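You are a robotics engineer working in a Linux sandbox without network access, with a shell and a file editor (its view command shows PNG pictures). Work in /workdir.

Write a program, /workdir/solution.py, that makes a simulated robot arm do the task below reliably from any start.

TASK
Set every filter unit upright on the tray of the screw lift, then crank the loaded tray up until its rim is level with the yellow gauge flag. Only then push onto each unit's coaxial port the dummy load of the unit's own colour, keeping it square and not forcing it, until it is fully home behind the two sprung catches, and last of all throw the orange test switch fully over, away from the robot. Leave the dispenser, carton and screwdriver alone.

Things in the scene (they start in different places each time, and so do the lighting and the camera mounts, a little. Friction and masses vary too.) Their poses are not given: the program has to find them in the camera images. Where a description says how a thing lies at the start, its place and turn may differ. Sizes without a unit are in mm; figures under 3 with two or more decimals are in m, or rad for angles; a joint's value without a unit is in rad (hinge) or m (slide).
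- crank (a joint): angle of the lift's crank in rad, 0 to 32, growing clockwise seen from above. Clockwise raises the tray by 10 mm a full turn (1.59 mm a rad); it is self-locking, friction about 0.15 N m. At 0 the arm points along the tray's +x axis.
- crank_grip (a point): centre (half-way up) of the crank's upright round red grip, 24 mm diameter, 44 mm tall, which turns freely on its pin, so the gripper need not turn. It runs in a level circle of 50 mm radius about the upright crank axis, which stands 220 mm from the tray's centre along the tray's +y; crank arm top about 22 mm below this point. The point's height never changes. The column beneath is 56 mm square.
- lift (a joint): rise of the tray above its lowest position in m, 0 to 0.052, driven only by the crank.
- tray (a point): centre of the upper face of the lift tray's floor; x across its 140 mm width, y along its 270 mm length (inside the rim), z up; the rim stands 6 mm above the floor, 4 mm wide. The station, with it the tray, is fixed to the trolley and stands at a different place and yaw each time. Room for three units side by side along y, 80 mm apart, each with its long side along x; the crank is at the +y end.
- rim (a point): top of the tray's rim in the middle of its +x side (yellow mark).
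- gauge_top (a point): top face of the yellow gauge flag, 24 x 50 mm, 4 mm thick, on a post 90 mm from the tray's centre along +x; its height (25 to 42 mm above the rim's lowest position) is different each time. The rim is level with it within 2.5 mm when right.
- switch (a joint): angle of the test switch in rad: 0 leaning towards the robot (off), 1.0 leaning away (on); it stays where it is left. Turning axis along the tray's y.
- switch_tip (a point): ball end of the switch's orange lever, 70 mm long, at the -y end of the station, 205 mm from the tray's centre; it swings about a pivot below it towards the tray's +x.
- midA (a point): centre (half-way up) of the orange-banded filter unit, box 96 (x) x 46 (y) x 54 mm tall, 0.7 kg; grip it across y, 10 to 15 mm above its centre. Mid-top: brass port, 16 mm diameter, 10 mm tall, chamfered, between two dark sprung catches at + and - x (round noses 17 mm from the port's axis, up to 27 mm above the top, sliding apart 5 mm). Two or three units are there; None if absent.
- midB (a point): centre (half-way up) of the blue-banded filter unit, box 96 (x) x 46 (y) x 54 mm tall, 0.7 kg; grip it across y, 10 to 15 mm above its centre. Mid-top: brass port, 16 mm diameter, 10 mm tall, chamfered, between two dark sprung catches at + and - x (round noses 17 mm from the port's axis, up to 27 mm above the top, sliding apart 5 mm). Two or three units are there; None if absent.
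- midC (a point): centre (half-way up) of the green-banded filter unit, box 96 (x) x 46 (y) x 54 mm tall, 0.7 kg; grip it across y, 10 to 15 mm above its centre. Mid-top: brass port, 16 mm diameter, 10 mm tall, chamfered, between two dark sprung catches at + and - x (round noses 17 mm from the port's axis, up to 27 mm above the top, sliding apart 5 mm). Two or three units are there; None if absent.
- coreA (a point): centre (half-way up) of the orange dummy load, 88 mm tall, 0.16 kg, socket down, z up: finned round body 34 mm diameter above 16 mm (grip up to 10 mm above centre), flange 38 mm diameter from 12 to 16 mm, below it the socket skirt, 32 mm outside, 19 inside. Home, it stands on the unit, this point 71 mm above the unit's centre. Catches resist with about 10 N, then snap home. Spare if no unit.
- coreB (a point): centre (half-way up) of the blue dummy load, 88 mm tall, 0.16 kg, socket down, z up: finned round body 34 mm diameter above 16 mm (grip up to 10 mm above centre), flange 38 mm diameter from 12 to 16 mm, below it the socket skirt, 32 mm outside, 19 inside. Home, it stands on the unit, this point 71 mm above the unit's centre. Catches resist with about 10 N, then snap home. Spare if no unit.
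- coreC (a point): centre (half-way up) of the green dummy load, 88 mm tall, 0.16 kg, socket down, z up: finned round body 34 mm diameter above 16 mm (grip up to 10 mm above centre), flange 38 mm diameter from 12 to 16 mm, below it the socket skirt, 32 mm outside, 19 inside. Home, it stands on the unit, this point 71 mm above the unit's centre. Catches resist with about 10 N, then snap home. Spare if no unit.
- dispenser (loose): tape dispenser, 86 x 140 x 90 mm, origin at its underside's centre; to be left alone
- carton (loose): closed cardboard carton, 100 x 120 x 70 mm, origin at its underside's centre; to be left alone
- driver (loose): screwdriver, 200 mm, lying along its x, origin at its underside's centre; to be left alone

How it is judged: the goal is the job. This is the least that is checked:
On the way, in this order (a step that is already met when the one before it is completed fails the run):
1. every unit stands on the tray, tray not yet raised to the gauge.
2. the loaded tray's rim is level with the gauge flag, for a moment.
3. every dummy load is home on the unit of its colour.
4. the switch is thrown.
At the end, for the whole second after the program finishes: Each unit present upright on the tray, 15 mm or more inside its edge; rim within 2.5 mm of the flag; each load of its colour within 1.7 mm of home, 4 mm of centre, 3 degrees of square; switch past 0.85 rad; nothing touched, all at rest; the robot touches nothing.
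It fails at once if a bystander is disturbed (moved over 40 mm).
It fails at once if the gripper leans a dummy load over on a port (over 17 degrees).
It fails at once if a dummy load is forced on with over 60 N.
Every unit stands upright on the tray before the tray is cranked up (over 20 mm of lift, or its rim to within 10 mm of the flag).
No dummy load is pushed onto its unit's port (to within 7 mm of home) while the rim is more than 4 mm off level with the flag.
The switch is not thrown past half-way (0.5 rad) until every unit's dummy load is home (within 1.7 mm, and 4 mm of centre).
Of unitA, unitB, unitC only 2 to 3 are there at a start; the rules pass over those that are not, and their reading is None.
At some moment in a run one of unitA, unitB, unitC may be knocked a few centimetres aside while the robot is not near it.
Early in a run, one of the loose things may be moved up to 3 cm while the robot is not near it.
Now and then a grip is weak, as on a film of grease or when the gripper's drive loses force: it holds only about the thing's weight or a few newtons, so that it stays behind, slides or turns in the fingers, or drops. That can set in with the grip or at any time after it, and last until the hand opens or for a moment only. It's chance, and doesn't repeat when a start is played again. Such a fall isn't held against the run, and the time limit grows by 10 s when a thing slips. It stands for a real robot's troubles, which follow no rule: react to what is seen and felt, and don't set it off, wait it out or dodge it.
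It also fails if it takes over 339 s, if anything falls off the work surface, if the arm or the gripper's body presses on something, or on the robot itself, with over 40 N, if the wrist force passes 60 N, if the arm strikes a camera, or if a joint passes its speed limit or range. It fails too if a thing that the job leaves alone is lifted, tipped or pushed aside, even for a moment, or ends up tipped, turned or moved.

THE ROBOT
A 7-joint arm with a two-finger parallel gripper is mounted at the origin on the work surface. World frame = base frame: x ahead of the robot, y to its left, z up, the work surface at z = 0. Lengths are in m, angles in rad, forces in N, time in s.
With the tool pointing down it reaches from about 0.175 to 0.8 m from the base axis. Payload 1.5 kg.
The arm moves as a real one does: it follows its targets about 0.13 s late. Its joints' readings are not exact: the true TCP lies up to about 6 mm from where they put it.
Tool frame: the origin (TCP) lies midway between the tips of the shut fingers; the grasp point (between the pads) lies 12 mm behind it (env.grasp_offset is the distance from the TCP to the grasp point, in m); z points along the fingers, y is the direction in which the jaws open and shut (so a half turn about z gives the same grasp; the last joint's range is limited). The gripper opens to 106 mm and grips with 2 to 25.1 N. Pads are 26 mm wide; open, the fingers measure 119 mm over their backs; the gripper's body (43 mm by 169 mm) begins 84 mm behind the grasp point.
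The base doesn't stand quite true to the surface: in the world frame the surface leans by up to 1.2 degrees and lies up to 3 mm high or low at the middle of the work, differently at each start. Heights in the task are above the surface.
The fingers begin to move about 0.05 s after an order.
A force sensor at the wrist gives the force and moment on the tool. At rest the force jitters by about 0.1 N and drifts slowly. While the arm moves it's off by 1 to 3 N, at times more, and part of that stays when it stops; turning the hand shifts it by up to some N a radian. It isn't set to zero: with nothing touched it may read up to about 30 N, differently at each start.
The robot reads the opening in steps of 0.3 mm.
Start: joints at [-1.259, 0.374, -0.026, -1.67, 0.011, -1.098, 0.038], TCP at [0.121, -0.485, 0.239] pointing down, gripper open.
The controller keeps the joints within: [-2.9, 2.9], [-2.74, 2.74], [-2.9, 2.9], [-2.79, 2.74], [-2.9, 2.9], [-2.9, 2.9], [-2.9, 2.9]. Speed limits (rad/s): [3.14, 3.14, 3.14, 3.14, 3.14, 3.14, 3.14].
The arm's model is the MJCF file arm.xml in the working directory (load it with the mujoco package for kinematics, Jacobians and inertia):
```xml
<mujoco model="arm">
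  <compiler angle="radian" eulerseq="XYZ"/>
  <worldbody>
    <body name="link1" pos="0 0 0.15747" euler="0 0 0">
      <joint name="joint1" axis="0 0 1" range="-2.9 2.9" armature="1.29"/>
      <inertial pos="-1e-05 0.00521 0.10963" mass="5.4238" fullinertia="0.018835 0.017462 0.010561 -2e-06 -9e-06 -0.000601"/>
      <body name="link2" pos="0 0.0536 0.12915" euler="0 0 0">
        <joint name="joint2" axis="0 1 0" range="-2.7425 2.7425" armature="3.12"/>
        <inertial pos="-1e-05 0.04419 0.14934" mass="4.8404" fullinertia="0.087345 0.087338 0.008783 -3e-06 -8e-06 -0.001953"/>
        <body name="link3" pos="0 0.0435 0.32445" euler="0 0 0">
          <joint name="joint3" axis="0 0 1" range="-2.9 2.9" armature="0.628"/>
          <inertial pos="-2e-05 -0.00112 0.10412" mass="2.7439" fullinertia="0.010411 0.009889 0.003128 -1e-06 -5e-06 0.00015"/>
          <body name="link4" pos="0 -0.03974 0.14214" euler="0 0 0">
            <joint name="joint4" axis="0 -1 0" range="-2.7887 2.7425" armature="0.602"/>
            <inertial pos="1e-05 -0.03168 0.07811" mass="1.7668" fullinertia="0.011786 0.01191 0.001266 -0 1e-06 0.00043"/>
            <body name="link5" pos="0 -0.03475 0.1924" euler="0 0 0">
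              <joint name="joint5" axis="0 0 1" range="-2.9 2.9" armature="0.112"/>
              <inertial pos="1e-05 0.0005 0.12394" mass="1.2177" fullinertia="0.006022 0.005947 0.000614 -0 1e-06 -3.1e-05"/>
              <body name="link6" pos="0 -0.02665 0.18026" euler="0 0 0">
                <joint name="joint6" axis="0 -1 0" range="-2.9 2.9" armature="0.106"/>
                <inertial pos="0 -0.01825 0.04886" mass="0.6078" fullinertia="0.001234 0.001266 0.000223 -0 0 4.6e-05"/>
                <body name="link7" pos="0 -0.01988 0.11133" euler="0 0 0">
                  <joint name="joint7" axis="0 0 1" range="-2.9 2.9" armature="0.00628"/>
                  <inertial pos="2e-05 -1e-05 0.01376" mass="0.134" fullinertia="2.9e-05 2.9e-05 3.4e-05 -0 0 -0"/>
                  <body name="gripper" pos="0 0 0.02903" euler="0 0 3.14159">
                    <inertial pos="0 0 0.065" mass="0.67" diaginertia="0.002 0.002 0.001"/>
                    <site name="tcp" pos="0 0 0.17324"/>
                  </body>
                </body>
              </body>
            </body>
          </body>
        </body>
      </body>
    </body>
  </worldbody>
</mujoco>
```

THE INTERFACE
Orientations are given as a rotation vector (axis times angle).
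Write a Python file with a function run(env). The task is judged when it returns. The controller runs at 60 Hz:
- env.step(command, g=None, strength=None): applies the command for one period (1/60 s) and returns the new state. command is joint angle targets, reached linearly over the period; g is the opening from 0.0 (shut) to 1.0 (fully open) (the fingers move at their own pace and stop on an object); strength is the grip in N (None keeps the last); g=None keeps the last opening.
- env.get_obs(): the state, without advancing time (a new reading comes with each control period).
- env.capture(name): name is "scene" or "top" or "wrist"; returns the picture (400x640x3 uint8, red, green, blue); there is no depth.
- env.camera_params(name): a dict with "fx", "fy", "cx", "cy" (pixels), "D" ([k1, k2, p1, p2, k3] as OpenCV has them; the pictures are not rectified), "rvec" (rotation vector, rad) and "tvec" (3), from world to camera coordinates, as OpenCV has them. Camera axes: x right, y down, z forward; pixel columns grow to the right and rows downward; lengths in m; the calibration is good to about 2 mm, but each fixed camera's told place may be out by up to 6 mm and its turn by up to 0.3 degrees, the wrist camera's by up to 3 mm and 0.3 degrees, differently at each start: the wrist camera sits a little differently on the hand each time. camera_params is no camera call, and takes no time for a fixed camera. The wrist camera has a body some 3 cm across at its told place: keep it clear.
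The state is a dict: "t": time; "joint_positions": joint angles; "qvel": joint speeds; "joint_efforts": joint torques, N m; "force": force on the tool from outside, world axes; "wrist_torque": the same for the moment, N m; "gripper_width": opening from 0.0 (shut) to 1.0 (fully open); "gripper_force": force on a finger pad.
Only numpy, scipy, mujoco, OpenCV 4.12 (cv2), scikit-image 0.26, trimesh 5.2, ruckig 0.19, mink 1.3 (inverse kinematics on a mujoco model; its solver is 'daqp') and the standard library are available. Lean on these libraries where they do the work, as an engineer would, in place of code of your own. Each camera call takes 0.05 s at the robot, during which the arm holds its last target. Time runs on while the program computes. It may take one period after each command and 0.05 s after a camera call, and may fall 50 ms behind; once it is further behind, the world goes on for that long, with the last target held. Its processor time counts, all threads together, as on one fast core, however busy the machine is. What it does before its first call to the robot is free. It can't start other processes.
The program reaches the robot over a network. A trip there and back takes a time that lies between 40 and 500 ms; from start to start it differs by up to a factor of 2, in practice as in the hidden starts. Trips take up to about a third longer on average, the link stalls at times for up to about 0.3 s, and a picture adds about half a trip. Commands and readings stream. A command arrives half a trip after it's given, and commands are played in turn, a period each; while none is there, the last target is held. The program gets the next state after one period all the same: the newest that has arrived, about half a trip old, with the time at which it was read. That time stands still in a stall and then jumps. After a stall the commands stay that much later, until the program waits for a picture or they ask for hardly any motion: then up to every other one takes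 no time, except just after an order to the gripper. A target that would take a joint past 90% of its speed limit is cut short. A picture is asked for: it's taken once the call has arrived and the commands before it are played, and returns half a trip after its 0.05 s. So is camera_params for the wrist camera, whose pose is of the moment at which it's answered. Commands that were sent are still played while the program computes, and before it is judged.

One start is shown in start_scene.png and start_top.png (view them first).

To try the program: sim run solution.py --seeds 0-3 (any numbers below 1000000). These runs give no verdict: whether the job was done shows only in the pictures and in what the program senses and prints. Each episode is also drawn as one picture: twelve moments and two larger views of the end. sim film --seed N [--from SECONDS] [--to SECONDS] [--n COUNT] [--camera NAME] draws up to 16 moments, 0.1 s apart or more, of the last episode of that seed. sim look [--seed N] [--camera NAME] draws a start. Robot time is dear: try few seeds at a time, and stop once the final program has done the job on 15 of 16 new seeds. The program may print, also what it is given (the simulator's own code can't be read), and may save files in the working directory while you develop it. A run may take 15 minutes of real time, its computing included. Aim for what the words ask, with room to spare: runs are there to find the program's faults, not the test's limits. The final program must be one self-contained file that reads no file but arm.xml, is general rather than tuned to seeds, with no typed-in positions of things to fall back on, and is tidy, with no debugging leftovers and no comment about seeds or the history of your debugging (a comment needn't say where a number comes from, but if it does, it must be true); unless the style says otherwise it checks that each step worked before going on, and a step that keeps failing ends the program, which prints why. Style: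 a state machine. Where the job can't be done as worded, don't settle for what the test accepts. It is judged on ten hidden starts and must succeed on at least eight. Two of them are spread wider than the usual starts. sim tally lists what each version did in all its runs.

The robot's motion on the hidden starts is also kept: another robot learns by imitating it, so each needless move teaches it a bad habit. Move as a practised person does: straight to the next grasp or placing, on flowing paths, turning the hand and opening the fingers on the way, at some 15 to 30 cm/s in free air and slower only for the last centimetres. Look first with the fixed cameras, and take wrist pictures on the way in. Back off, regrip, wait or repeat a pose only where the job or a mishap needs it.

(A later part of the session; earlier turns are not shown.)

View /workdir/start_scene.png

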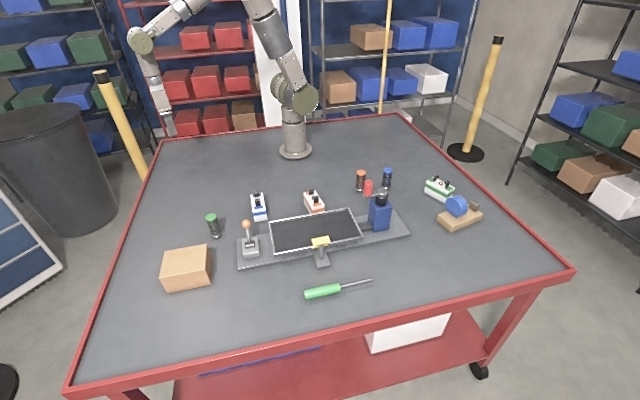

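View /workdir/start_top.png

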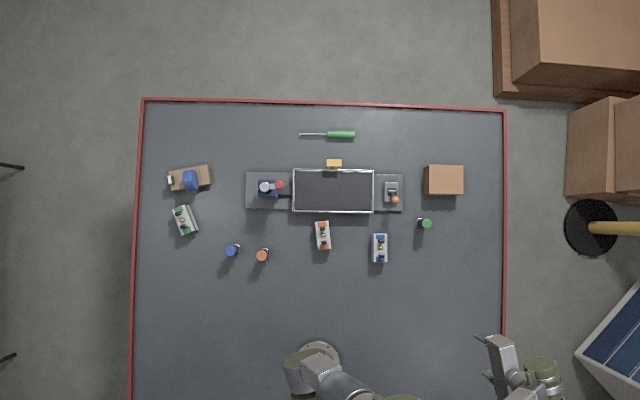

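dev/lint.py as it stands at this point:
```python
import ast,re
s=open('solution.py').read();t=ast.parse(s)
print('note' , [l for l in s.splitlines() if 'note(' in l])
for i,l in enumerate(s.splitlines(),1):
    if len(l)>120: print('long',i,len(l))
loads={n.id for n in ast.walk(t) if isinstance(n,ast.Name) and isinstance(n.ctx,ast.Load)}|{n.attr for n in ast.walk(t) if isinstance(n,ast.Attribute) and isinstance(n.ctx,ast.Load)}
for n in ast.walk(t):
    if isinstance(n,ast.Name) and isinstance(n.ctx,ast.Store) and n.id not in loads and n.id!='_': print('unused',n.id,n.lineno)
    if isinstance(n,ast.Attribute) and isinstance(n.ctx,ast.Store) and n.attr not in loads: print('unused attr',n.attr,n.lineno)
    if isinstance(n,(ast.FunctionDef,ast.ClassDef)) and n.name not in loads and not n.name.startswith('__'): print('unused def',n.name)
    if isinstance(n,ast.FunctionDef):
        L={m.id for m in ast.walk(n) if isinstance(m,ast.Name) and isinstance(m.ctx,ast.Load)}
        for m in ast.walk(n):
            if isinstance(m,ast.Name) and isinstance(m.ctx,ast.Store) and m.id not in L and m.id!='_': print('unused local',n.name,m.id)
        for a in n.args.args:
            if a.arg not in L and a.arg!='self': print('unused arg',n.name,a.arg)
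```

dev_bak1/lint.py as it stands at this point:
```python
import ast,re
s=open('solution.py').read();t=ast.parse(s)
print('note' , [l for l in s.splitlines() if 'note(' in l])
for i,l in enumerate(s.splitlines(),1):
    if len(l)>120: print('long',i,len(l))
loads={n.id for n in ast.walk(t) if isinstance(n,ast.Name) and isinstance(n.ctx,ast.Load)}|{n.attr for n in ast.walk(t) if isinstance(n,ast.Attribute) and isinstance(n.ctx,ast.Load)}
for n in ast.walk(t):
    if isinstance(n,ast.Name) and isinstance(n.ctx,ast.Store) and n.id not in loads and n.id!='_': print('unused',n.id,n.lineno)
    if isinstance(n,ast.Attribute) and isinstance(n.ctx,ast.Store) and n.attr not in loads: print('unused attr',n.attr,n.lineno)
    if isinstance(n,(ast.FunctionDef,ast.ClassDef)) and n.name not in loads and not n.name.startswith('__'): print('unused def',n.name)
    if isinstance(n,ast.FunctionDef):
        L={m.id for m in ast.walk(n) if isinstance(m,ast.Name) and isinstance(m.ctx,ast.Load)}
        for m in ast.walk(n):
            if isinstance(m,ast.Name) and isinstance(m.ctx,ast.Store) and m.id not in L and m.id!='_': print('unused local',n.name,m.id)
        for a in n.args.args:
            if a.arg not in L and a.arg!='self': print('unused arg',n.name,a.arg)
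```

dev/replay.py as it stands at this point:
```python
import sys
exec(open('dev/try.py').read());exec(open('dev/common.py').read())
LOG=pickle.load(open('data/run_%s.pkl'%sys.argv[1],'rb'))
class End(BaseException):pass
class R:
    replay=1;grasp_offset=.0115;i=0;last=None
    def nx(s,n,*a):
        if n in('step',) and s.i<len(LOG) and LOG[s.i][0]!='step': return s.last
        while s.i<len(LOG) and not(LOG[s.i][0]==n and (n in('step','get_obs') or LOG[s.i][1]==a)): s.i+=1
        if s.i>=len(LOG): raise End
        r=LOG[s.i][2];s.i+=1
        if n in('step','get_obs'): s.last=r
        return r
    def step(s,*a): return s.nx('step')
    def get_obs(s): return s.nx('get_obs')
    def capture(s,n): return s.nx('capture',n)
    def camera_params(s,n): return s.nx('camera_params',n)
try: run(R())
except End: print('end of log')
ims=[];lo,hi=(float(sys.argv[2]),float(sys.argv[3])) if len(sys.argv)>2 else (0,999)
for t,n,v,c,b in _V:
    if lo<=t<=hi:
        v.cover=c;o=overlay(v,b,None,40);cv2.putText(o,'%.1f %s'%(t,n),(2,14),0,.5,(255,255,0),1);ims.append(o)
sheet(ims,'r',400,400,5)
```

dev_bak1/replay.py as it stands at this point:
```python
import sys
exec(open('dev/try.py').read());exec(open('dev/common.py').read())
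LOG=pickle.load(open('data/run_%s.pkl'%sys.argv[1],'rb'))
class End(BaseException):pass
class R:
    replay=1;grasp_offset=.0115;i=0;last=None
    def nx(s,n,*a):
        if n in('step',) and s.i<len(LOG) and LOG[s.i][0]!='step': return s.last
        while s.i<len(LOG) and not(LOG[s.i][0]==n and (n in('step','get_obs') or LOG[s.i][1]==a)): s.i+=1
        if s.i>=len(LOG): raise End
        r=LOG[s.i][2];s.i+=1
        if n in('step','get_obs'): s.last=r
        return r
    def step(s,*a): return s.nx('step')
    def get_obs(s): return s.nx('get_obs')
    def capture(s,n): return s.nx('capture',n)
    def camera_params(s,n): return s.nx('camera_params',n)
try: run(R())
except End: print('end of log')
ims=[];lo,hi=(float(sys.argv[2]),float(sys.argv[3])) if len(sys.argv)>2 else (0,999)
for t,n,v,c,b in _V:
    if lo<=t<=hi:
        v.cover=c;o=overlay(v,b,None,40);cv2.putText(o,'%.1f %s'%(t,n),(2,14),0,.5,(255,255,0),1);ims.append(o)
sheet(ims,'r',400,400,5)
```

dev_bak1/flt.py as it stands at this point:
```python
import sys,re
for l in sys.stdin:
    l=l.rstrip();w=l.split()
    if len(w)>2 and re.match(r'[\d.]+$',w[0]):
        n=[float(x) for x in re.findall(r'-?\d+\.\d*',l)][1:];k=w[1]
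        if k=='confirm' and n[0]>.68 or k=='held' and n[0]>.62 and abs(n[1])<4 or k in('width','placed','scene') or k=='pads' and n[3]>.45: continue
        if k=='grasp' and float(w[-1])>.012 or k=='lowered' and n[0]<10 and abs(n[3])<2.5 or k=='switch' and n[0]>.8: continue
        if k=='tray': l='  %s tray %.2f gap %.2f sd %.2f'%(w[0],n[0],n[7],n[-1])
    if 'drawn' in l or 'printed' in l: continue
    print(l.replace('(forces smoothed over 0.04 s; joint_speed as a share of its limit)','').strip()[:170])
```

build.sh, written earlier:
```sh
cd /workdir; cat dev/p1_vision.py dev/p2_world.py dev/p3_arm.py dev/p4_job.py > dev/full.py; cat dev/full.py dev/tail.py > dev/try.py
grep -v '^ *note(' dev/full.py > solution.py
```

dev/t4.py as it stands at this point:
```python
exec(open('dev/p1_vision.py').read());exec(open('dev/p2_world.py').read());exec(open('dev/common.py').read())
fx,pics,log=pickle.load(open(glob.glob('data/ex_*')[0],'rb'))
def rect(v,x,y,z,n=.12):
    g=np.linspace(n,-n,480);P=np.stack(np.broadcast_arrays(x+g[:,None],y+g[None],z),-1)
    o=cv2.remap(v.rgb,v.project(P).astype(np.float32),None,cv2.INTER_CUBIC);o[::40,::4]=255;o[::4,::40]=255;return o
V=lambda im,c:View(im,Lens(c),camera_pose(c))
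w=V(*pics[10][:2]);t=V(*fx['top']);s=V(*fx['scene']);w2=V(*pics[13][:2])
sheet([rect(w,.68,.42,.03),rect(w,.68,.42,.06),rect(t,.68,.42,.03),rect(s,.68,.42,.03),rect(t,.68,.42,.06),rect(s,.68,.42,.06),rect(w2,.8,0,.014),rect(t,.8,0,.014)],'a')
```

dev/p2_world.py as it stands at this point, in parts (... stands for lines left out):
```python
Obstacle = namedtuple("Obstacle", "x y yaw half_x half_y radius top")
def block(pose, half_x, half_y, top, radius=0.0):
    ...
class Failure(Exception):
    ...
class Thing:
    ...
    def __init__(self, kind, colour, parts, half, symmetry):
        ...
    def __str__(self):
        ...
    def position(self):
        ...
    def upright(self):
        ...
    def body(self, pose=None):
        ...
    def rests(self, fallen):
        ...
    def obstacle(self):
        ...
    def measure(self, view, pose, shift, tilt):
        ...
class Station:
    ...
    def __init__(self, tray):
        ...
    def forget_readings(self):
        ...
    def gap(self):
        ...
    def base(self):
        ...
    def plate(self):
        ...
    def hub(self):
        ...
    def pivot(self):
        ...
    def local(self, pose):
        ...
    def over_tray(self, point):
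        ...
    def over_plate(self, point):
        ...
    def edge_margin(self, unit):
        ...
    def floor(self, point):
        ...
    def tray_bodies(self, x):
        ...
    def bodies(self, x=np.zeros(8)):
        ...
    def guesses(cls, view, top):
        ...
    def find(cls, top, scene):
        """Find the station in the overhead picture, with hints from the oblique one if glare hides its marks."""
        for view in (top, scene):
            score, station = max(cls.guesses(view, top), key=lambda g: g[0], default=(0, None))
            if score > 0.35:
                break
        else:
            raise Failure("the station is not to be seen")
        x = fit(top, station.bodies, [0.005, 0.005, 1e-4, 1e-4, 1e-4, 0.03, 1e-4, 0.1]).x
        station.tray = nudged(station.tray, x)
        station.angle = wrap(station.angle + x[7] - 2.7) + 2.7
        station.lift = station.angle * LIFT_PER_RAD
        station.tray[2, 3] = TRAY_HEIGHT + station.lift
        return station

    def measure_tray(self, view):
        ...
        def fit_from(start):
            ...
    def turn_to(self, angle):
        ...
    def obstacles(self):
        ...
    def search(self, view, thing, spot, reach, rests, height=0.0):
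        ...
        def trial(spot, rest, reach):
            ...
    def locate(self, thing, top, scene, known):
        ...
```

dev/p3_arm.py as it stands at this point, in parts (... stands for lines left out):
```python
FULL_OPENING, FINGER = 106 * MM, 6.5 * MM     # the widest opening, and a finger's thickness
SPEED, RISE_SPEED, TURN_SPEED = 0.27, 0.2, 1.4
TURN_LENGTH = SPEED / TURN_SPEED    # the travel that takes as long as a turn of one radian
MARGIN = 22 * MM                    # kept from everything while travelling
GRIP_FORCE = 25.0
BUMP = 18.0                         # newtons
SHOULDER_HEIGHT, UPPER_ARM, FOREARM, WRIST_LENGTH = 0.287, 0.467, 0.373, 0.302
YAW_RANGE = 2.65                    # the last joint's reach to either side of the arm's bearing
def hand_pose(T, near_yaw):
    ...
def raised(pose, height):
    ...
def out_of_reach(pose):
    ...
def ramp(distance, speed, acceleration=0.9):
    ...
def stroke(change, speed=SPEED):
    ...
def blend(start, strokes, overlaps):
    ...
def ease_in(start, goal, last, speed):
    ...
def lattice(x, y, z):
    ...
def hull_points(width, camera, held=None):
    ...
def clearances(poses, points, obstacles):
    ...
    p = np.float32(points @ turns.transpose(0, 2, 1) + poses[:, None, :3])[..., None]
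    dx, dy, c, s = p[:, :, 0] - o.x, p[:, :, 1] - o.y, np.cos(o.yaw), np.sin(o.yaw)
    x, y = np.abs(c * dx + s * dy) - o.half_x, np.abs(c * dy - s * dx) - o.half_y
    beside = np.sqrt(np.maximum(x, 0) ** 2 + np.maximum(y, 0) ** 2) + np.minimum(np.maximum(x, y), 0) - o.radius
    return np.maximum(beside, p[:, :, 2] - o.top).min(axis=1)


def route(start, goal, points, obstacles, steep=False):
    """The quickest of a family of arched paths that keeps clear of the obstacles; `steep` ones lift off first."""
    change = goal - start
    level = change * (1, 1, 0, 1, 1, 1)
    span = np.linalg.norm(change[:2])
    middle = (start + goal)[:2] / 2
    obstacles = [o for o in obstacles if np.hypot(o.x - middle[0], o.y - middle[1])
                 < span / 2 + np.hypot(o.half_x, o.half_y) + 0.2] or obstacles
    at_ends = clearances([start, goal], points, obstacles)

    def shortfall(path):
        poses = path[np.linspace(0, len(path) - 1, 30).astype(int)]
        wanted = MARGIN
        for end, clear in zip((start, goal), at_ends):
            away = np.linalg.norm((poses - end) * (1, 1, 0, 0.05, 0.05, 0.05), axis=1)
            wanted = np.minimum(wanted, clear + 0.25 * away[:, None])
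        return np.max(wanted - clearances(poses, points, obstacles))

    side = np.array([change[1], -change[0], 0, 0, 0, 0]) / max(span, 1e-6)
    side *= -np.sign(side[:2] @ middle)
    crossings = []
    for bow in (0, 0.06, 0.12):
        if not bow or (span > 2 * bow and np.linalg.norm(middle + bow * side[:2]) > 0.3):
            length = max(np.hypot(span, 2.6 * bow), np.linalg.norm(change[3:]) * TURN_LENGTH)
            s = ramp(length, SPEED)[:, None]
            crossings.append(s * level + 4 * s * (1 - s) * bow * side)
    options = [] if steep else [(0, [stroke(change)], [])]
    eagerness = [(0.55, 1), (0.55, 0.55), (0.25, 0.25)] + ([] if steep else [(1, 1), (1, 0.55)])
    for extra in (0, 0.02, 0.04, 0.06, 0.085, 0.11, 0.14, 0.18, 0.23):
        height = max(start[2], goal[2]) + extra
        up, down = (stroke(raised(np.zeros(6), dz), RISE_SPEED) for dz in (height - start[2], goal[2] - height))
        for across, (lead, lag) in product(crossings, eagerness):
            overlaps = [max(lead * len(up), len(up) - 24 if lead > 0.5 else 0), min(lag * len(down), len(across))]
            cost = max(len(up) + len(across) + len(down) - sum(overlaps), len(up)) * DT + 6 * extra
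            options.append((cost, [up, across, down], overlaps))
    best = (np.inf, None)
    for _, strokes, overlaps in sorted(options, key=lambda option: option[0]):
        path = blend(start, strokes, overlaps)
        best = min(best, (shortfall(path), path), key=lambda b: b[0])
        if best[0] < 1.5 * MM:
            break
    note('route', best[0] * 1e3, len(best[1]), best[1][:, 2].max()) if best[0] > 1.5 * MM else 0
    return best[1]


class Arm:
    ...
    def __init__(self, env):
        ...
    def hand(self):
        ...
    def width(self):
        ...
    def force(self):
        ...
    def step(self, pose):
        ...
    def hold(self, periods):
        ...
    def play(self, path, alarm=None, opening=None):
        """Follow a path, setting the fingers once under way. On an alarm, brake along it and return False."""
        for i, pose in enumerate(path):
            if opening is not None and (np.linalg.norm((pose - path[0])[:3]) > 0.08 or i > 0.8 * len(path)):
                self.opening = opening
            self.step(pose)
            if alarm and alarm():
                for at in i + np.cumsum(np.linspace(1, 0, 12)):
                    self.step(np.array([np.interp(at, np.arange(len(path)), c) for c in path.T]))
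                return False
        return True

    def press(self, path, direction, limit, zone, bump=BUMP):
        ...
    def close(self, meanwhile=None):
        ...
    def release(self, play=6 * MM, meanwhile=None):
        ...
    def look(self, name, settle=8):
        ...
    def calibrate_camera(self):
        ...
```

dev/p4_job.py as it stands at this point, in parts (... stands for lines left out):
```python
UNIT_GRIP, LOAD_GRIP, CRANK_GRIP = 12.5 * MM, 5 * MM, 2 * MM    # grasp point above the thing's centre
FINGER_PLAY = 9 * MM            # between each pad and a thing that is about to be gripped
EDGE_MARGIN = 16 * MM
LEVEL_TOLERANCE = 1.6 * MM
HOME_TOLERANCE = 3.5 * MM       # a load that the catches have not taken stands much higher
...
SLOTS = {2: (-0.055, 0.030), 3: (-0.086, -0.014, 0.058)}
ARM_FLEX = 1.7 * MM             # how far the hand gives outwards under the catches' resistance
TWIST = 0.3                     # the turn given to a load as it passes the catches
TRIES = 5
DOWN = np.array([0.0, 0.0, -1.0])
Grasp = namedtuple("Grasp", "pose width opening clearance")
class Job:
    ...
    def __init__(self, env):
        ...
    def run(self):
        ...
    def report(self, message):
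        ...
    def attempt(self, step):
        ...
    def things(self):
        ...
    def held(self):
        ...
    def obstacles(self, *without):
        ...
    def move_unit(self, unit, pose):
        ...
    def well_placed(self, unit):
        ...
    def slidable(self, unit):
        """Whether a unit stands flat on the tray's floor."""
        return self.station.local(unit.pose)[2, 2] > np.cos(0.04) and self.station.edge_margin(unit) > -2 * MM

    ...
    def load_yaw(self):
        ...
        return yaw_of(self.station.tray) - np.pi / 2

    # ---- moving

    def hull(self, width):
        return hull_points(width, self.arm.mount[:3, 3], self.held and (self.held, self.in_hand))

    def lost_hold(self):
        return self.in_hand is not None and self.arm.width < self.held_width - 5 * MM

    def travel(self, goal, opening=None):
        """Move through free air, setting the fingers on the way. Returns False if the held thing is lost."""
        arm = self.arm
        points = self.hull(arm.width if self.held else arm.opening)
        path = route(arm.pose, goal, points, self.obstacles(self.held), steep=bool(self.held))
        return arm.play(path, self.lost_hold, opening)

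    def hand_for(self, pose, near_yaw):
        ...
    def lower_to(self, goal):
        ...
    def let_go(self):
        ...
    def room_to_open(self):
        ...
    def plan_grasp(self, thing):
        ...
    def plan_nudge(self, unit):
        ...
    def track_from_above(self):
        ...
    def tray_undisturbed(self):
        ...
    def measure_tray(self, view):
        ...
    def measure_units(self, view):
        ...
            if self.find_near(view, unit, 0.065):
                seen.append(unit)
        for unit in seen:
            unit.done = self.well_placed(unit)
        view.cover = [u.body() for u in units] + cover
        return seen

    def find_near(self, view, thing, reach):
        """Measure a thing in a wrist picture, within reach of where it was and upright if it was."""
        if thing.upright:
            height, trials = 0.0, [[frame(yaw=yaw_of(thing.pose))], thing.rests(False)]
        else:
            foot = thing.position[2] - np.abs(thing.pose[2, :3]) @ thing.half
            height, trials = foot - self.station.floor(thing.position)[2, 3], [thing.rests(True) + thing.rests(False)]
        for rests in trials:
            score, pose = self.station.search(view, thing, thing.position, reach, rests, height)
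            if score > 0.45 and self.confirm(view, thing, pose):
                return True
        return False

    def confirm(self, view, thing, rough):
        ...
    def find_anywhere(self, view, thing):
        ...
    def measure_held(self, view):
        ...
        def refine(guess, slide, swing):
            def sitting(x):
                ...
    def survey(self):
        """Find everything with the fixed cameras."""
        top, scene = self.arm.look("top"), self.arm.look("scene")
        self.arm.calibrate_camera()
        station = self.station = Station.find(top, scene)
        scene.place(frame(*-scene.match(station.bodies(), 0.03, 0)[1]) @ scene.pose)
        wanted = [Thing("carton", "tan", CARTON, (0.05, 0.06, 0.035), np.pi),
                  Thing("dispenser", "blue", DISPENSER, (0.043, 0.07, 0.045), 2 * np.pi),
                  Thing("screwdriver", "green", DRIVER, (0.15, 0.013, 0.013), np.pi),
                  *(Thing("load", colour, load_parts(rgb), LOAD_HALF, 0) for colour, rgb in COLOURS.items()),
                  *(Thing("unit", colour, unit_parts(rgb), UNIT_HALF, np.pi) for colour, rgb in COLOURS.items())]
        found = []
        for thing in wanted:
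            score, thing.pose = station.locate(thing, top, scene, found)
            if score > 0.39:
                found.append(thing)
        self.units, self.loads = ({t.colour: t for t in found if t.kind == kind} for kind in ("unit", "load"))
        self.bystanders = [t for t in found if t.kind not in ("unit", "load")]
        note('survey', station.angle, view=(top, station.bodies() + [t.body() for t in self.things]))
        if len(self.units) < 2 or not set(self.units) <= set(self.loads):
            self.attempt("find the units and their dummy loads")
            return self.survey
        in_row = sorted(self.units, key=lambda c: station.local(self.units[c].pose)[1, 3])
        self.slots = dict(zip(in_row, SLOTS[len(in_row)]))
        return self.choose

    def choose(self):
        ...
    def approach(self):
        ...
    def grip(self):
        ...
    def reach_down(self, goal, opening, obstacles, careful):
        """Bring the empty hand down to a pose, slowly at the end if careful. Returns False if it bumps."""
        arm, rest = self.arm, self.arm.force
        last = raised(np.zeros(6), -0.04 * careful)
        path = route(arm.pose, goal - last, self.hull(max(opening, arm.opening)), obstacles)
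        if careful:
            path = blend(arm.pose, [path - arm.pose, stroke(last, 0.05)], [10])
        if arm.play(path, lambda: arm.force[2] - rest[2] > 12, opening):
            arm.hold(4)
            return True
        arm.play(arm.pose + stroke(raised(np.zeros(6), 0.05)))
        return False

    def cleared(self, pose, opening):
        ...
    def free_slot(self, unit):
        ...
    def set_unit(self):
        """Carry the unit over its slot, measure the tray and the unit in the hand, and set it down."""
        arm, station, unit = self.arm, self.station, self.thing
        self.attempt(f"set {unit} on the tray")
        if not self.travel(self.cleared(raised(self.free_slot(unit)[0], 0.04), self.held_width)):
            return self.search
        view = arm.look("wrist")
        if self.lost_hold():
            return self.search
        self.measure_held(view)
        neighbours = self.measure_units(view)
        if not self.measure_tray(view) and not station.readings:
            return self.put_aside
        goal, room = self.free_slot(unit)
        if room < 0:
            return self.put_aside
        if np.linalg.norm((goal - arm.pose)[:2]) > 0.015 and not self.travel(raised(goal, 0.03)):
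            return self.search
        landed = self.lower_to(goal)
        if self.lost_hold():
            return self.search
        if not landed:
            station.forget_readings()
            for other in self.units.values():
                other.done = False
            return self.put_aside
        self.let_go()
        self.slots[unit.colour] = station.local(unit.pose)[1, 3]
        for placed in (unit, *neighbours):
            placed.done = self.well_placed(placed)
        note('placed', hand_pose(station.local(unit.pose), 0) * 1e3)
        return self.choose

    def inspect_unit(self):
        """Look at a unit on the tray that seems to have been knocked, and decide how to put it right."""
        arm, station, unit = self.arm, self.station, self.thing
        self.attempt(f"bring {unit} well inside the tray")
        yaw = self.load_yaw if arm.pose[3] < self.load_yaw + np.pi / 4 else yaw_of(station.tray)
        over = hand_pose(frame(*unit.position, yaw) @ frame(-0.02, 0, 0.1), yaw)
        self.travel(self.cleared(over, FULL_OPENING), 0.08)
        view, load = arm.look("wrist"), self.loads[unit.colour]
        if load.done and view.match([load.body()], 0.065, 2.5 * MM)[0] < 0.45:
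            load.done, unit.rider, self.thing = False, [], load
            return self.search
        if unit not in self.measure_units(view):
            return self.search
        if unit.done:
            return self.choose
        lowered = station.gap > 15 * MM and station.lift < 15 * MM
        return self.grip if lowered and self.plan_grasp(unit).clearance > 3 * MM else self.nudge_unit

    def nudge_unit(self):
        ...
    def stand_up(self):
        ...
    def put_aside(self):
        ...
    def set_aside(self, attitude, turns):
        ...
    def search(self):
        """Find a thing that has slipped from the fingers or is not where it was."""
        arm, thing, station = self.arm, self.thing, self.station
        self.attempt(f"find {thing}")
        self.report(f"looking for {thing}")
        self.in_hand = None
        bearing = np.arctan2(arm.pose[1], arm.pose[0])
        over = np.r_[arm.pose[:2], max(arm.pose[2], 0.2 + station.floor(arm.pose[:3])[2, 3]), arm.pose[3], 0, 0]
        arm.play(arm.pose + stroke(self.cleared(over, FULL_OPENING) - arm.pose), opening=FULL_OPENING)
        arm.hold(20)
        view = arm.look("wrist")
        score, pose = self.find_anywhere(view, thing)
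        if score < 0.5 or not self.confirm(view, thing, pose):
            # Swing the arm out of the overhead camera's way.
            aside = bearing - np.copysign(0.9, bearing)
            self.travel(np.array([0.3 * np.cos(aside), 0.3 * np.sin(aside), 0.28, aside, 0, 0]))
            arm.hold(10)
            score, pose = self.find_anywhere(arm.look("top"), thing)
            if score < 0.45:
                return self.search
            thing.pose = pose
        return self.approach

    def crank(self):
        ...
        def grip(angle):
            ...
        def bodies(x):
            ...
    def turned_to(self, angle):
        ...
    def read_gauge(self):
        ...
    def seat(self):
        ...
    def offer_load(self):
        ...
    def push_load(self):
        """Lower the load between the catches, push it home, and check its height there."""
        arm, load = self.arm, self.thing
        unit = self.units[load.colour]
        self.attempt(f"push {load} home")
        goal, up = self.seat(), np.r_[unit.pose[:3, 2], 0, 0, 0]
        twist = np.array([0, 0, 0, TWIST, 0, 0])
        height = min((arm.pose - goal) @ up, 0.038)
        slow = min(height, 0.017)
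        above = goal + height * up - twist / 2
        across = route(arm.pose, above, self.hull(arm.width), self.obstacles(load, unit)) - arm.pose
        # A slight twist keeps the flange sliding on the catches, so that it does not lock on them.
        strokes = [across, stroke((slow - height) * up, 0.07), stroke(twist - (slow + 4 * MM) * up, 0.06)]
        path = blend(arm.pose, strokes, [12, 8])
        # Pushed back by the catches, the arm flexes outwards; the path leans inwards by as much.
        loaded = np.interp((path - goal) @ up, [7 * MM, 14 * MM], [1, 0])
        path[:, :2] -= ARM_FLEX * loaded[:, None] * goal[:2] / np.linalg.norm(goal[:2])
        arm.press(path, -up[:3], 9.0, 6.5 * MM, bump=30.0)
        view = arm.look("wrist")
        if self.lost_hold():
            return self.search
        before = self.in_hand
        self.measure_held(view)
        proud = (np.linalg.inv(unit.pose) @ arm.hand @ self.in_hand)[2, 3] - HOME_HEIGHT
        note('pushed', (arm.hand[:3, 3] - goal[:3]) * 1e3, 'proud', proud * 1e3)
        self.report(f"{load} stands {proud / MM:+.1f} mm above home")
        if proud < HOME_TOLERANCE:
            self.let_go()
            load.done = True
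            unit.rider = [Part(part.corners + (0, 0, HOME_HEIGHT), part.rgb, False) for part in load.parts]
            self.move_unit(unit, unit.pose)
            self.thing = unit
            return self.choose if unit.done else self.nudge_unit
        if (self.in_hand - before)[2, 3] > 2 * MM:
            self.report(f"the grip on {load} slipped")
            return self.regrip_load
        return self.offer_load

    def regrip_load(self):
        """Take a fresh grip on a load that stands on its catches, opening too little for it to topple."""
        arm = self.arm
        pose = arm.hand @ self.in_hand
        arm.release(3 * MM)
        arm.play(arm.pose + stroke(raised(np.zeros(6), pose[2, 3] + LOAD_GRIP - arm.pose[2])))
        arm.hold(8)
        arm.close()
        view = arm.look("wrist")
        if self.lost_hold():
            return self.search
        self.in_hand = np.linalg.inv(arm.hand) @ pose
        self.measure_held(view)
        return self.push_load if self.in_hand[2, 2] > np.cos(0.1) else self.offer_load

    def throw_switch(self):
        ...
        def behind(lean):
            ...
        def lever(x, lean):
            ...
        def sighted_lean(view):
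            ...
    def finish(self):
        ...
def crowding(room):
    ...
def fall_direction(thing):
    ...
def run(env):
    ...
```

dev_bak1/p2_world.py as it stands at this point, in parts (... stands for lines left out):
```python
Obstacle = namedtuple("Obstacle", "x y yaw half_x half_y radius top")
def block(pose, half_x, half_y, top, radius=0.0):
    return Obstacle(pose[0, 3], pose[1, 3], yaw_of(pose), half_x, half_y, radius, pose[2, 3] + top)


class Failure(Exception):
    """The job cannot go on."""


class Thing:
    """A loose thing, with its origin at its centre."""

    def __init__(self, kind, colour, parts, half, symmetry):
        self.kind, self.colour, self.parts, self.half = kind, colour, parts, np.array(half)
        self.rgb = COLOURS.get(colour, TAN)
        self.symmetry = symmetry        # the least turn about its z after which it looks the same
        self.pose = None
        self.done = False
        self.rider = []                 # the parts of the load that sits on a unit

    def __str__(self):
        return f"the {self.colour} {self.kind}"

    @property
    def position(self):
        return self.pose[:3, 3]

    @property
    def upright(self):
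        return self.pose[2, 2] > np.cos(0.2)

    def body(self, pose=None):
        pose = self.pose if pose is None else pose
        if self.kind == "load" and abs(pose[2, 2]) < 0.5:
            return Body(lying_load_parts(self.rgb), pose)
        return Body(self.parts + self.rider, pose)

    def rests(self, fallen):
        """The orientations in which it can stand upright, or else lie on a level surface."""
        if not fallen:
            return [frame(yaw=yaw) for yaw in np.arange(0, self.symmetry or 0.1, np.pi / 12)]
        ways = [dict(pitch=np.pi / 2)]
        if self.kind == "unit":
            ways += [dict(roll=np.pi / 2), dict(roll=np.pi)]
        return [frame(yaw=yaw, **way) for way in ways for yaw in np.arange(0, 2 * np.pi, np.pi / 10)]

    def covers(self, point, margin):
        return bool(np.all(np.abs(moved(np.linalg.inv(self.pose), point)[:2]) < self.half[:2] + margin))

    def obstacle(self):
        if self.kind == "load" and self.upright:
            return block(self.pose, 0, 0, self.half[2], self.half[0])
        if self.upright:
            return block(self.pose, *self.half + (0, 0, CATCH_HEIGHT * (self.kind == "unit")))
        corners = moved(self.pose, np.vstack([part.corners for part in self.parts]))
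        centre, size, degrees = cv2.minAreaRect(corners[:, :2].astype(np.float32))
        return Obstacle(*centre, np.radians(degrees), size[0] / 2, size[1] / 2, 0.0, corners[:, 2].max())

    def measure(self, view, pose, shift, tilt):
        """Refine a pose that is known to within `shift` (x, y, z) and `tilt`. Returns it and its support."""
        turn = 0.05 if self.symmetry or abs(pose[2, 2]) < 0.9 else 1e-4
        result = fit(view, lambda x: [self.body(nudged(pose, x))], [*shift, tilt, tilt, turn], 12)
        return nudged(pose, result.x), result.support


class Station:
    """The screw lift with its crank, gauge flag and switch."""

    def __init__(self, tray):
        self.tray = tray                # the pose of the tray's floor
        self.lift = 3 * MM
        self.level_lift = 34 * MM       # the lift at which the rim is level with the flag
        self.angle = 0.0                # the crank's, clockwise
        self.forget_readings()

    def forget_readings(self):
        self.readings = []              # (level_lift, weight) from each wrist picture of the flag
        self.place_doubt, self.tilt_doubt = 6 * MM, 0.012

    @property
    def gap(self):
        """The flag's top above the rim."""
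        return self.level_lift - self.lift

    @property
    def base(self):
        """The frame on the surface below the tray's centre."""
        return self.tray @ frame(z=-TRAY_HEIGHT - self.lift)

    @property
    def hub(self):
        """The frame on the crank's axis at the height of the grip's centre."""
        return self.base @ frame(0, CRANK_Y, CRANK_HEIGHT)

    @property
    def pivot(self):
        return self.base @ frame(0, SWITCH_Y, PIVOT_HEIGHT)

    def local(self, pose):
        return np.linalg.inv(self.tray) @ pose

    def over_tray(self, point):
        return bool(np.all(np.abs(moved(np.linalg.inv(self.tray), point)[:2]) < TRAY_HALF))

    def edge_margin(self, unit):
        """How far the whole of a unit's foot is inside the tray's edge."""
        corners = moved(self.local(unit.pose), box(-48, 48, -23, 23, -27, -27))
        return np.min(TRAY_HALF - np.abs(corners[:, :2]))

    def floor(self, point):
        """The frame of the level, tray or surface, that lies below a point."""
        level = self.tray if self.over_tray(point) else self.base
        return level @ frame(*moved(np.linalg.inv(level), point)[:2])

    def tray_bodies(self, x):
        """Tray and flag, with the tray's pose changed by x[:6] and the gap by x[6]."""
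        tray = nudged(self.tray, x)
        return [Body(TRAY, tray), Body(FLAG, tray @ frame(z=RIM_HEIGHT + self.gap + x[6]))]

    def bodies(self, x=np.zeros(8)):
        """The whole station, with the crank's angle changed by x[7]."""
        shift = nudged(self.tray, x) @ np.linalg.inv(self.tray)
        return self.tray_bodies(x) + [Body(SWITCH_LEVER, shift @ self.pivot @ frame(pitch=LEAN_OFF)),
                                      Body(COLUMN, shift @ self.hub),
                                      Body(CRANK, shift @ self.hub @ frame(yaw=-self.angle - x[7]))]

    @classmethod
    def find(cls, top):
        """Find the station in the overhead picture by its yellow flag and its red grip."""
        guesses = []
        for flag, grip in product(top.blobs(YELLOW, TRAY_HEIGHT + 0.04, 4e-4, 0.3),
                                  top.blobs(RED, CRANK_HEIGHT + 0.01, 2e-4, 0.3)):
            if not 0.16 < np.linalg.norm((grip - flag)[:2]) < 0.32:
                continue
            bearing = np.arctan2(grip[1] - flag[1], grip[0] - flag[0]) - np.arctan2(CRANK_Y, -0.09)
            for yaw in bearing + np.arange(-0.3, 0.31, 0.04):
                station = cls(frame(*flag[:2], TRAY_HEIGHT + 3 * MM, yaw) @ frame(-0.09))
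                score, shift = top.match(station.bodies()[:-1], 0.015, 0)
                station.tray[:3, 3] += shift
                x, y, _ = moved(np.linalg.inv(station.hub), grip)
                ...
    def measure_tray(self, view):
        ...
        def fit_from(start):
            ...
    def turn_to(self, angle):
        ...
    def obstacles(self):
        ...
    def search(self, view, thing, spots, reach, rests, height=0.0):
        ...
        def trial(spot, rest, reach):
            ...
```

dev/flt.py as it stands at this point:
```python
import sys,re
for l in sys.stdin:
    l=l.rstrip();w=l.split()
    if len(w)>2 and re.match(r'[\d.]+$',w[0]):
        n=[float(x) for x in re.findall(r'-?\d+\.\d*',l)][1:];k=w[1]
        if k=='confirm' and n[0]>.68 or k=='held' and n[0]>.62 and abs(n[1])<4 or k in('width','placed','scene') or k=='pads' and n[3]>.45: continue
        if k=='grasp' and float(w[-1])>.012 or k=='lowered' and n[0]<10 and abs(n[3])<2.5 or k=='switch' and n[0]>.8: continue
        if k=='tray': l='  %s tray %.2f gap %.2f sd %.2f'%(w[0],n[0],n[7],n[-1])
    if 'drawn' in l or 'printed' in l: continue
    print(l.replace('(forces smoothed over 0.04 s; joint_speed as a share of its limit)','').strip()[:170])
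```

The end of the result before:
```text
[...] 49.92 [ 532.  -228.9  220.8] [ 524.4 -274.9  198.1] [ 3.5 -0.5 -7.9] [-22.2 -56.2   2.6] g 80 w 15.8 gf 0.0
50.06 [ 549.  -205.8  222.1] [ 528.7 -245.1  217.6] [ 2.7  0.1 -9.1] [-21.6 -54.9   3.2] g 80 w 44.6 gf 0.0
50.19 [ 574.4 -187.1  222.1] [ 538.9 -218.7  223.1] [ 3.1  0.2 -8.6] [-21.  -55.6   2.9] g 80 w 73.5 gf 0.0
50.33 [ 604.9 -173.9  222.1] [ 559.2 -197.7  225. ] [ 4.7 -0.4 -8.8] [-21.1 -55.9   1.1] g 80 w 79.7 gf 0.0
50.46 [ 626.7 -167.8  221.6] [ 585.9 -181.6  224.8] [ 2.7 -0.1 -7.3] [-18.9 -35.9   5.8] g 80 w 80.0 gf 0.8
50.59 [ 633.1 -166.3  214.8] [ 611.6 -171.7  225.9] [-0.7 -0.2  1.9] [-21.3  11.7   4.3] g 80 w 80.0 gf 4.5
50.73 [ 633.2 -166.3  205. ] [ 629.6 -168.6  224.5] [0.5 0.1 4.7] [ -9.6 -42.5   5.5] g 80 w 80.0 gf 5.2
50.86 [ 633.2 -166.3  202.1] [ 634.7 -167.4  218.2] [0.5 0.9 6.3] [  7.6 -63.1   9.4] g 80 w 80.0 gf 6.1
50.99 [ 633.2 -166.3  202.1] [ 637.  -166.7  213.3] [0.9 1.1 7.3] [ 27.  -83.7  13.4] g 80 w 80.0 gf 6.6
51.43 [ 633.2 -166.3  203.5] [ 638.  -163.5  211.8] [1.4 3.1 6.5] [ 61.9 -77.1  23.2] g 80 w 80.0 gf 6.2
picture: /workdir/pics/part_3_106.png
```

```bash
cd /workdir && cat > dev/e21.py <<'EOF'
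exec(open('dev/ed.py').read())
sub('p2_world.py',("if score > 0.35:\n                break","if score > 0.3:\n                break"))
sub('p3_arm.py',
('''def route(start, goal, points, obstacles, steep=False):
    """The quickest of a family of arched paths that keeps clear of the obstacles; `steep` ones lift off first."""
''','''def under_way(path):
    """The period of a path at which the fingers are ordered to their next opening."""
    away = np.linalg.norm((path - path[0])[:, :3], axis=1) > 0.08
    return min(np.argmax(away) if away.any() else len(path), int(0.8 * len(path)))


def route(start, goal, hulls, obstacles, steep=False):
    """The quickest of a family of arched paths that keeps clear of the obstacles; `steep` ones lift off first.

    `hulls` are the hand's points before and after the fingers move.
    """
'''),
("    at_ends = clearances([start, goal], points, obstacles)\n","    at_ends = clearances([start, goal], np.array(hulls), obstacles)\n"),
("""        poses = path[np.linspace(0, len(path) - 1, 30).astype(int)]
        wanted = MARGIN
""","""        periods = np.linspace(0, len(path) - 1, 30).astype(int)
        share = np.clip((periods - under_way(path) + 5) / 15, 0, 1)[:, None, None]
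        poses, points, wanted = path[periods], hulls[0] + share * (hulls[1] - hulls[0]), MARGIN
"""),
("""        for i, pose in enumerate(path):
            if opening is not None and (np.linalg.norm((pose - path[0])[:3]) > 0.08 or i > 0.8 * len(path)):
""","""        cue = None if opening is None else under_way(path)
        for i, pose in enumerate(path):
            if i == cue:
"""))
sub('p4_job.py',
("    def lost_hold(self):",'''    def hulls(self, opening=None):
        """The hand's points as it is now, and with the fingers set to another opening."""
        now = self.arm.width if self.held else self.arm.opening
        return self.hull(now), self.hull(now if opening is None else opening)

    def lost_hold(self):'''),
("""        arm = self.arm
        points = self.hull(arm.width if self.held else arm.opening)
        path = route(arm.pose, goal, points, self.obstacles(self.held), steep=bool(self.held))
        return arm.play(""","""        path = route(self.arm.pose, goal, self.hulls(opening), self.obstacles(self.held), steep=bool(self.held))
        return self.arm.play("""),
("self.hull(max(opening, arm.opening)), obstacles)","self.hulls(opening), obstacles)"),
("route(arm.pose, above, self.hull(arm.width),","route(arm.pose, above, self.hulls(),"),
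("""        over = hand_pose(frame(*unit.position, yaw) @ frame(-0.02, 0, 0.1), yaw)
        self.travel(self.cleared(over, FULL_OPENING), 0.08)
        view, load = arm.look("wrist"), self.loads[unit.colour]
        if load.done and view.match([load.body()], 0.065, 2.5 * MM)[0] < 0.45:
            load.done, unit.rider, self.thing = False, [], load
            return self.search
        if unit not in self.measure_units(view):
""","""        height = 0.145 if any(load.done for load in self.loads.values()) else 0.1
        over = hand_pose(frame(*unit.position, yaw) @ frame(-0.02, 0, height), yaw)
        self.travel(self.cleared(over, 0.08), 0.08)
        view = arm.look("wrist")
        if self.shed_load(view, unit):
            self.thing = self.loads[unit.colour]
            return self.search
        if unit not in self.measure_units(view):
"""),
("    def find_near(self, view",'''    def shed_load(self, view, unit):
        """Whether the load that was fitted to a unit has come off, so that it has to be fitted again."""
        if not unit.rider:
            return False
        rider, scores = unit.rider, []
        for unit.rider in ([], rider):
            scores.append(self.station.search(view, unit, unit.position, 0.065, unit.rests(False))[0])
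        note('shed', unit, np.array(scores))
        if scores[0] > max(scores[1] + 0.05, 0.5):
            unit.rider, self.loads[unit.colour].done = [], False
        return not unit.rider

    def find_near(self, view'''),
("""        view = arm.look("wrist")
        score, pose = self.find_anywhere(view, thing)
""","""        view = arm.look("wrist")
        if self.shed_load(view, thing):
            self.thing = thing = self.loads[thing.colour]
        score, pose = self.find_anywhere(view, thing)
"""))
EOF
python dev/e21.py; sh dev/build.sh; python dev/lint.py; for k in 01282244 02591335 05587397 13788718 06758138 03611806 03020539; do echo $k; python dev/replay.py $k 0 0 2>&1 | grep -E "shed|route|Error|line|anywhere|done|Stop|end of" | head -8 | cut -c1-150; done
```

```text
note []
unused attr target_position 656
unused attr max_velocity 657
unused attr max_acceleration 657
unused attr max_jerk 657
01282244
 38.6 pushed [-1.21  0.44 -1.43] proud -1.714
 46.7 pushed [-1.37 -0.   -0.82] proud -1.165
 51.2 shed the blue unit [0.47 0.26]
 52.7 shed the blue unit [0.76 0.4 ]
 52.7 anywhere the blue load 0.000 False
 56.7 anywhere the blue load 0.698 [ 0.74 -0.05  0.05  0.   -0.02  0.01]
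 61.4 anywhere the blue load 0.000 False
 63.0 anywhere the blue load 0.698 [ 0.74 -0.05  0.05  0.   -0.02  0.01]
02591335
 35.8 pushed [-0.72  0.51 -2.49] proud -2.507
 43.4 shed the orange unit [0.5  0.89]
 53.7 pushed [-0.12 -0.12 -0.87] proud -0.984
 59.5 s: done; the switch is over and the units stand 19 mm or more inside the tray's edge
05587397
 48.1 pushed [-1.75  0.53 -3.01] proud -3.346
 66.1 pushed [-1.29 -0.01 -2.27] proud -1.968
 75.4 pushed [-1.02 -1.06 -1.52] proud -2.197
 81.4 s: done; the switch is over and the units stand 18 mm or more inside the tray's edge
13788718
 36.7 pushed [-1.   -0.09 -2.01] proud -2.534
 43.6 shed the orange unit [0.46 0.87]
 52.1 pushed [-1.11  0.22 -2.71] proud -2.659
 57.6 s: done; the switch is over and the units stand 20 mm or more inside the tray's edge
06758138
 41.9 pushed [-0.83 -0.02 -0.51] proud -0.324
 50.7 pushed [-1.12 -0.44 -1.14] proud -1.222
 58.3 shed the green unit [0.34 0.69]
 67.1 pushed [-0.4   0.37  1.86] proud 0.876
 72.8 s: done; the switch is over and the units stand 19 mm or more inside the tray's edge
03611806
 41.7 pushed [-1.26  0.41 -2.86] proud -2.506
 64.6 pushed [-1.04 -0.12 -1.85] proud -2.094
 75.4 pushed [-0.57 -0.12 -1.62] proud -1.877
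 81.3 s: done; the switch is over and the units stand 19 mm or more inside the tray's edge
03020539
 43.4 pushed [-0.5  -0.13 -0.09] proud -0.203
 52.3 pushed [-0.74 -1.11 -1.  ] proud -0.841
 63.3 pushed [-1.04 -0.7  -0.55] proud -0.658
 70.9 shed the green unit [0.39 0.69]
 76.5 s: done; the switch is over and the units stand 18 mm or more inside the tray's edge
```

```bash
cd /workdir && cat > dev/e22.py <<'EOF'
exec(open('dev/ed.py').read())
sub('p4_job.py',
("""        rider, scores = unit.rider, []
        for unit.rider in ([], rider):
            scores.append(self.station.search(view, unit, unit.position, 0.065, unit.rests(False))[0])
        note('shed', unit, np.array(scores))
        if scores[0] > max(scores[1] + 0.05, 0.5):
""","""        bare, loaded = (self.station.search(view, thing, unit.position, 0.065, unit.rests(False))[0]
                        for thing in (Thing.unit(unit.colour), unit))
        note('shed', unit, bare, loaded)
        if bare > max(loaded + 0.05, 0.5):
"""),
("""                  *(Thing("load", colour, load_parts(rgb), LOAD_HALF, 0) for colour, rgb in COLOURS.items()),
                  *(Thing("unit", colour, unit_parts(rgb), UNIT_HALF, np.pi) for colour, rgb in COLOURS.items())]
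""","""                  *map(Thing.load, COLOURS), *map(Thing.unit, COLOURS)]
"""),
("self.station.edge_margin(unit) > -2 * MM","self.station.edge_margin(unit) > -5 * MM"))
sub('p2_world.py',("    def __str__(self):",'''    @classmethod
    def unit(cls, colour):
        return cls("unit", colour, unit_parts(COLOURS[colour]), UNIT_HALF, np.pi)

    @classmethod
    def load(cls, colour):
        return cls("load", colour, load_parts(COLOURS[colour]), LOAD_HALF, 0)

    def __str__(self):'''))
EOF
python dev/e22.py; sh dev/build.sh; python dev/lint.py;python dev/replay.py 01282244 0 0 2>&1 | grep -E "shed|Error"; sed -i "s/if k=='tray'/if k in('press','pushed','cranked','crank'): continue\n        if k=='tray'/" dev/flt.py; sim run dev/try.py --seeds 106,108-111 | python dev/flt.py
```

```text
note []
unused attr target_position 664
unused attr max_velocity 665
unused attr max_acceleration 665
unused attr max_jerk 665
 38.6 pushed [-1.21  0.44 -1.43] proud -1.714
 46.7 pushed [-1.37 -0.   -0.82] proud -1.165
 51.2 shed the blue unit 0.472 0.261
 52.7 shed the blue unit 0.760 0.401
seed 106: ran (65.2 s, 2.05 s of it while the program computed)
peaks : {'wrist_N': 12.86, 'joint_speed': 0.58}
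0.0 pads [0.48 0.23 0.23] 0.319
8.3 tray 0.99 gap 26.43 sd 0.36
18.6 confirm the blue unit 0.677 [ 2.38  0.42 -0.54] [   2.66  -54.44   26.21 3140.72   -1.44   -1.79]
18.6 tray 0.99 gap 26.41 sd 0.45
35.6 held 0.617 [  -1.15   -0.38   -4.37 1579.08    1.78    1.29]
35.6 confirm the green unit 0.621 [ 1.6  -0.59  0.28] [    1.62    29.25    27.53 -3139.97    -0.25    -0.42]
35.6 tray 1.00 gap 0.73 sd 0.44
35.6 s: the flag stands +0.2 mm above the rim
38.4 s: the blue load stands -1.5 mm above home
43.8 held 0.444 [  -0.63   -0.22   -4.63 1578.83    2.98    1.12]
46.7 held 0.476 [  -1.     -0.34   -5.19 1578.82    2.55    3.51]
46.7 s: the green load stands -1.4 mm above home
49.0 strayed the blue unit 0.760 [13.9   8.74  0.  ]
49.0 s: the blue unit seems to have been knocked aside
51.0 shed the blue unit 0.351 0.735
51.0 nudge [ 0.71 -0.18  0.11 -0.01  0.08  0.01] [ 0.68 -0.18  0.11 -0.01  0.08  0.01] 8.705579
51.0 s: pushing the blue unit back from -0 mm inside the tray's edge
58.2 shed the blue unit 0.416 0.814
60.5 switch 0.672 -0.519 [ 0.07  1.84 -0.95]
63.6 lever 0.688 0.467
63.6 s: done; the switch is over and the units stand 19 mm or more inside the tray's edge
log 01282244
seed 108: ran (112.52 s, 4.38 s of it while the program computed)
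peaks : {'wrist_N': 26.75, 'joint_speed': 0.53}
7.9 tray 1.00 gap 30.72 sd 0.58
14.7 tray 1.00 gap 32.13 sd 0.42
22.7 tray 0.99 gap 30.66 sd 0.71
41.4 held 0.619 [  -0.49   -0.46   -5.25 1608.59   -0.14    1.27]
41.4 tray 0.99 gap 0.46 sd 0.49
41.4 s: the flag stands +0.1 mm above the rim
44.4 held 0.575 [  -1.16   -0.68   -6.   1608.75   -0.69    7.06]
44.4 s: the green load stands -3.9 mm above home
53.0 s: the blue load stands -2.4 mm above home
56.8 strayed the blue unit 0.607 [ 3.74 27.93  0.  ]
56.8 s: the blue unit seems to have been knocked aside
60.2 confirm the blue unit 0.586 [ 1.18 -4.24  4.93] [  6.53  10.77  32.75  -7.32 -33.14 -13.87]
60.2 s: putting the orange load aside
66.2 shed the blue unit 0.492 0.521
66.2 confirm the blue unit 0.642 [-1.39 -0.12 -0.86] [ 5.59 10.93 27.87 -1.97  0.15 -0.01]
71.5 confirm the blue unit 0.646 [1.28 0.62 1.18] [ 6.87 11.61 29.01 -5.49 -0.61 -2.73]
71.5 s: putting the orange load aside
77.4 shed the blue unit 0.492 0.523
82.8 s: putting the orange load aside
88.7 shed the blue unit 0.496 0.522
93.8 confirm the blue unit 0.634 [0.7  0.69 0.76] [ 6.24 11.17 28.64 -4.81 -0.55 -2.72]
93.8 s: putting the orange load aside
99.8 shed the blue unit 0.492 0.523
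105.0 s: putting the orange load aside
110.9 shed the blue unit 0.494 0.523
Stopped: could not pick up the orange load in 5 tries.
log 12991487
seed 109: ran (51.33 s, 2.02 s of it while the program computed)
peaks : {'wrist_N': 11.88, 'joint_speed': 0.42}
8.9 tray 0.95 gap 24.42 sd 0.42
10.0 moved the blue load 0.800 [28.82  7.61  0.  ]
16.0 tray 0.99 gap 25.19 sd 0.41
31.7 tray 1.00 gap 0.21 sd 0.44
31.7 s: the flag stands +0.1 mm above the rim
34.6 s: the blue load stands -2.4 mm above home
43.6 s: the orange load stands -1.6 mm above home
49.7 lever 1.000 0.480
49.7 s: done; the switch is over and the units stand 18 mm or more inside the tray's edge
log 07191134
seed 110: ran (59.07 s, 1.72 s of it while the program computed)
peaks : {'wrist_N': 14.01, 'joint_speed': 0.54}
7.0 tray 0.99 gap 26.87 sd 0.36
15.2 tray 0.99 gap 26.41 sd 0.43
32.4 tray 0.99 gap 0.45 sd 0.40
32.4 s: the flag stands +0.1 mm above the rim
35.1 s: the green load stands -1.1 mm above home
44.0 s: the blue load stands -1.4 mm above home
49.3 lever 1.000 0.463
49.3 strayed the green unit 0.679 [ 6.82 32.61 -0.  ]
49.3 s: the green unit seems to have been knocked aside
51.3 shed the green unit 0.499 0.801
51.3 nudge [0.69 0.02 0.1  0.   0.07 0.  ] [0.68 0.02 0.1  0.   0.07 0.  ] 22.090937
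51.3 s: pushing the green unit back from 14 mm inside the tray's edge
57.4 shed the green unit 0.381 0.823
57.4 s: done; the switch is over and the units stand 20 mm or more inside the tray's edge
log 09597197
seed 111: ran (63.52 s, 1.96 s of it while the program computed)
peaks : {'wrist_N': 12.86, 'joint_speed': 0.49}
7.8 held 0.597 [  1.33   0.07 -13.55   0.61  -0.58  -1.44]
7.8 tray 0.99 gap 37.88 sd 0.39
16.1 confirm the green unit 0.498 [ 3.04 -0.47  1.7 ] [  3.61 -55.88  28.88  -1.44  -0.46   0.64]
16.1 tray 0.96 gap 38.59 sd 0.37
19.0 strayed the orange unit 0.572 [-15.38 -30.03   0.  ]
19.0 s: the orange unit seems to have been knocked aside
20.8 confirm the green unit 0.576 [ -2.53 -19.57  -0.83] [ -2.93 -76.28  26.08  80.84   0.61   1.13]
20.8 nudge [ 0.53 -0.11  0.08  0.04 -0.1  -0.01] [ 0.56 -0.11  0.08  0.04 -0.1  -0.01] 30.274946
20.8 s: pushing the orange unit back from 3 mm inside the tray's edge
42.7 tray 0.99 gap 0.99 sd 0.39
42.7 s: the flag stands +0.3 mm above the rim
45.5 s: the orange load stands -2.0 mm above home
53.9 confirm the orange unit 0.664 [-0.96 -3.65 -0.6 ] [  2.11 -26.36  26.85  72.43  -1.2    0.36]
56.6 held 0.535 [  -1.01    0.17   -6.18 1528.76    5.54    9.51]
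56.6 s: the green load stands -1.5 mm above home
62.0 lever 1.000 0.451
62.0 s: done; the switch is over and the units stand 17 mm or more inside the tray's edge
log 08009611
5 run
```

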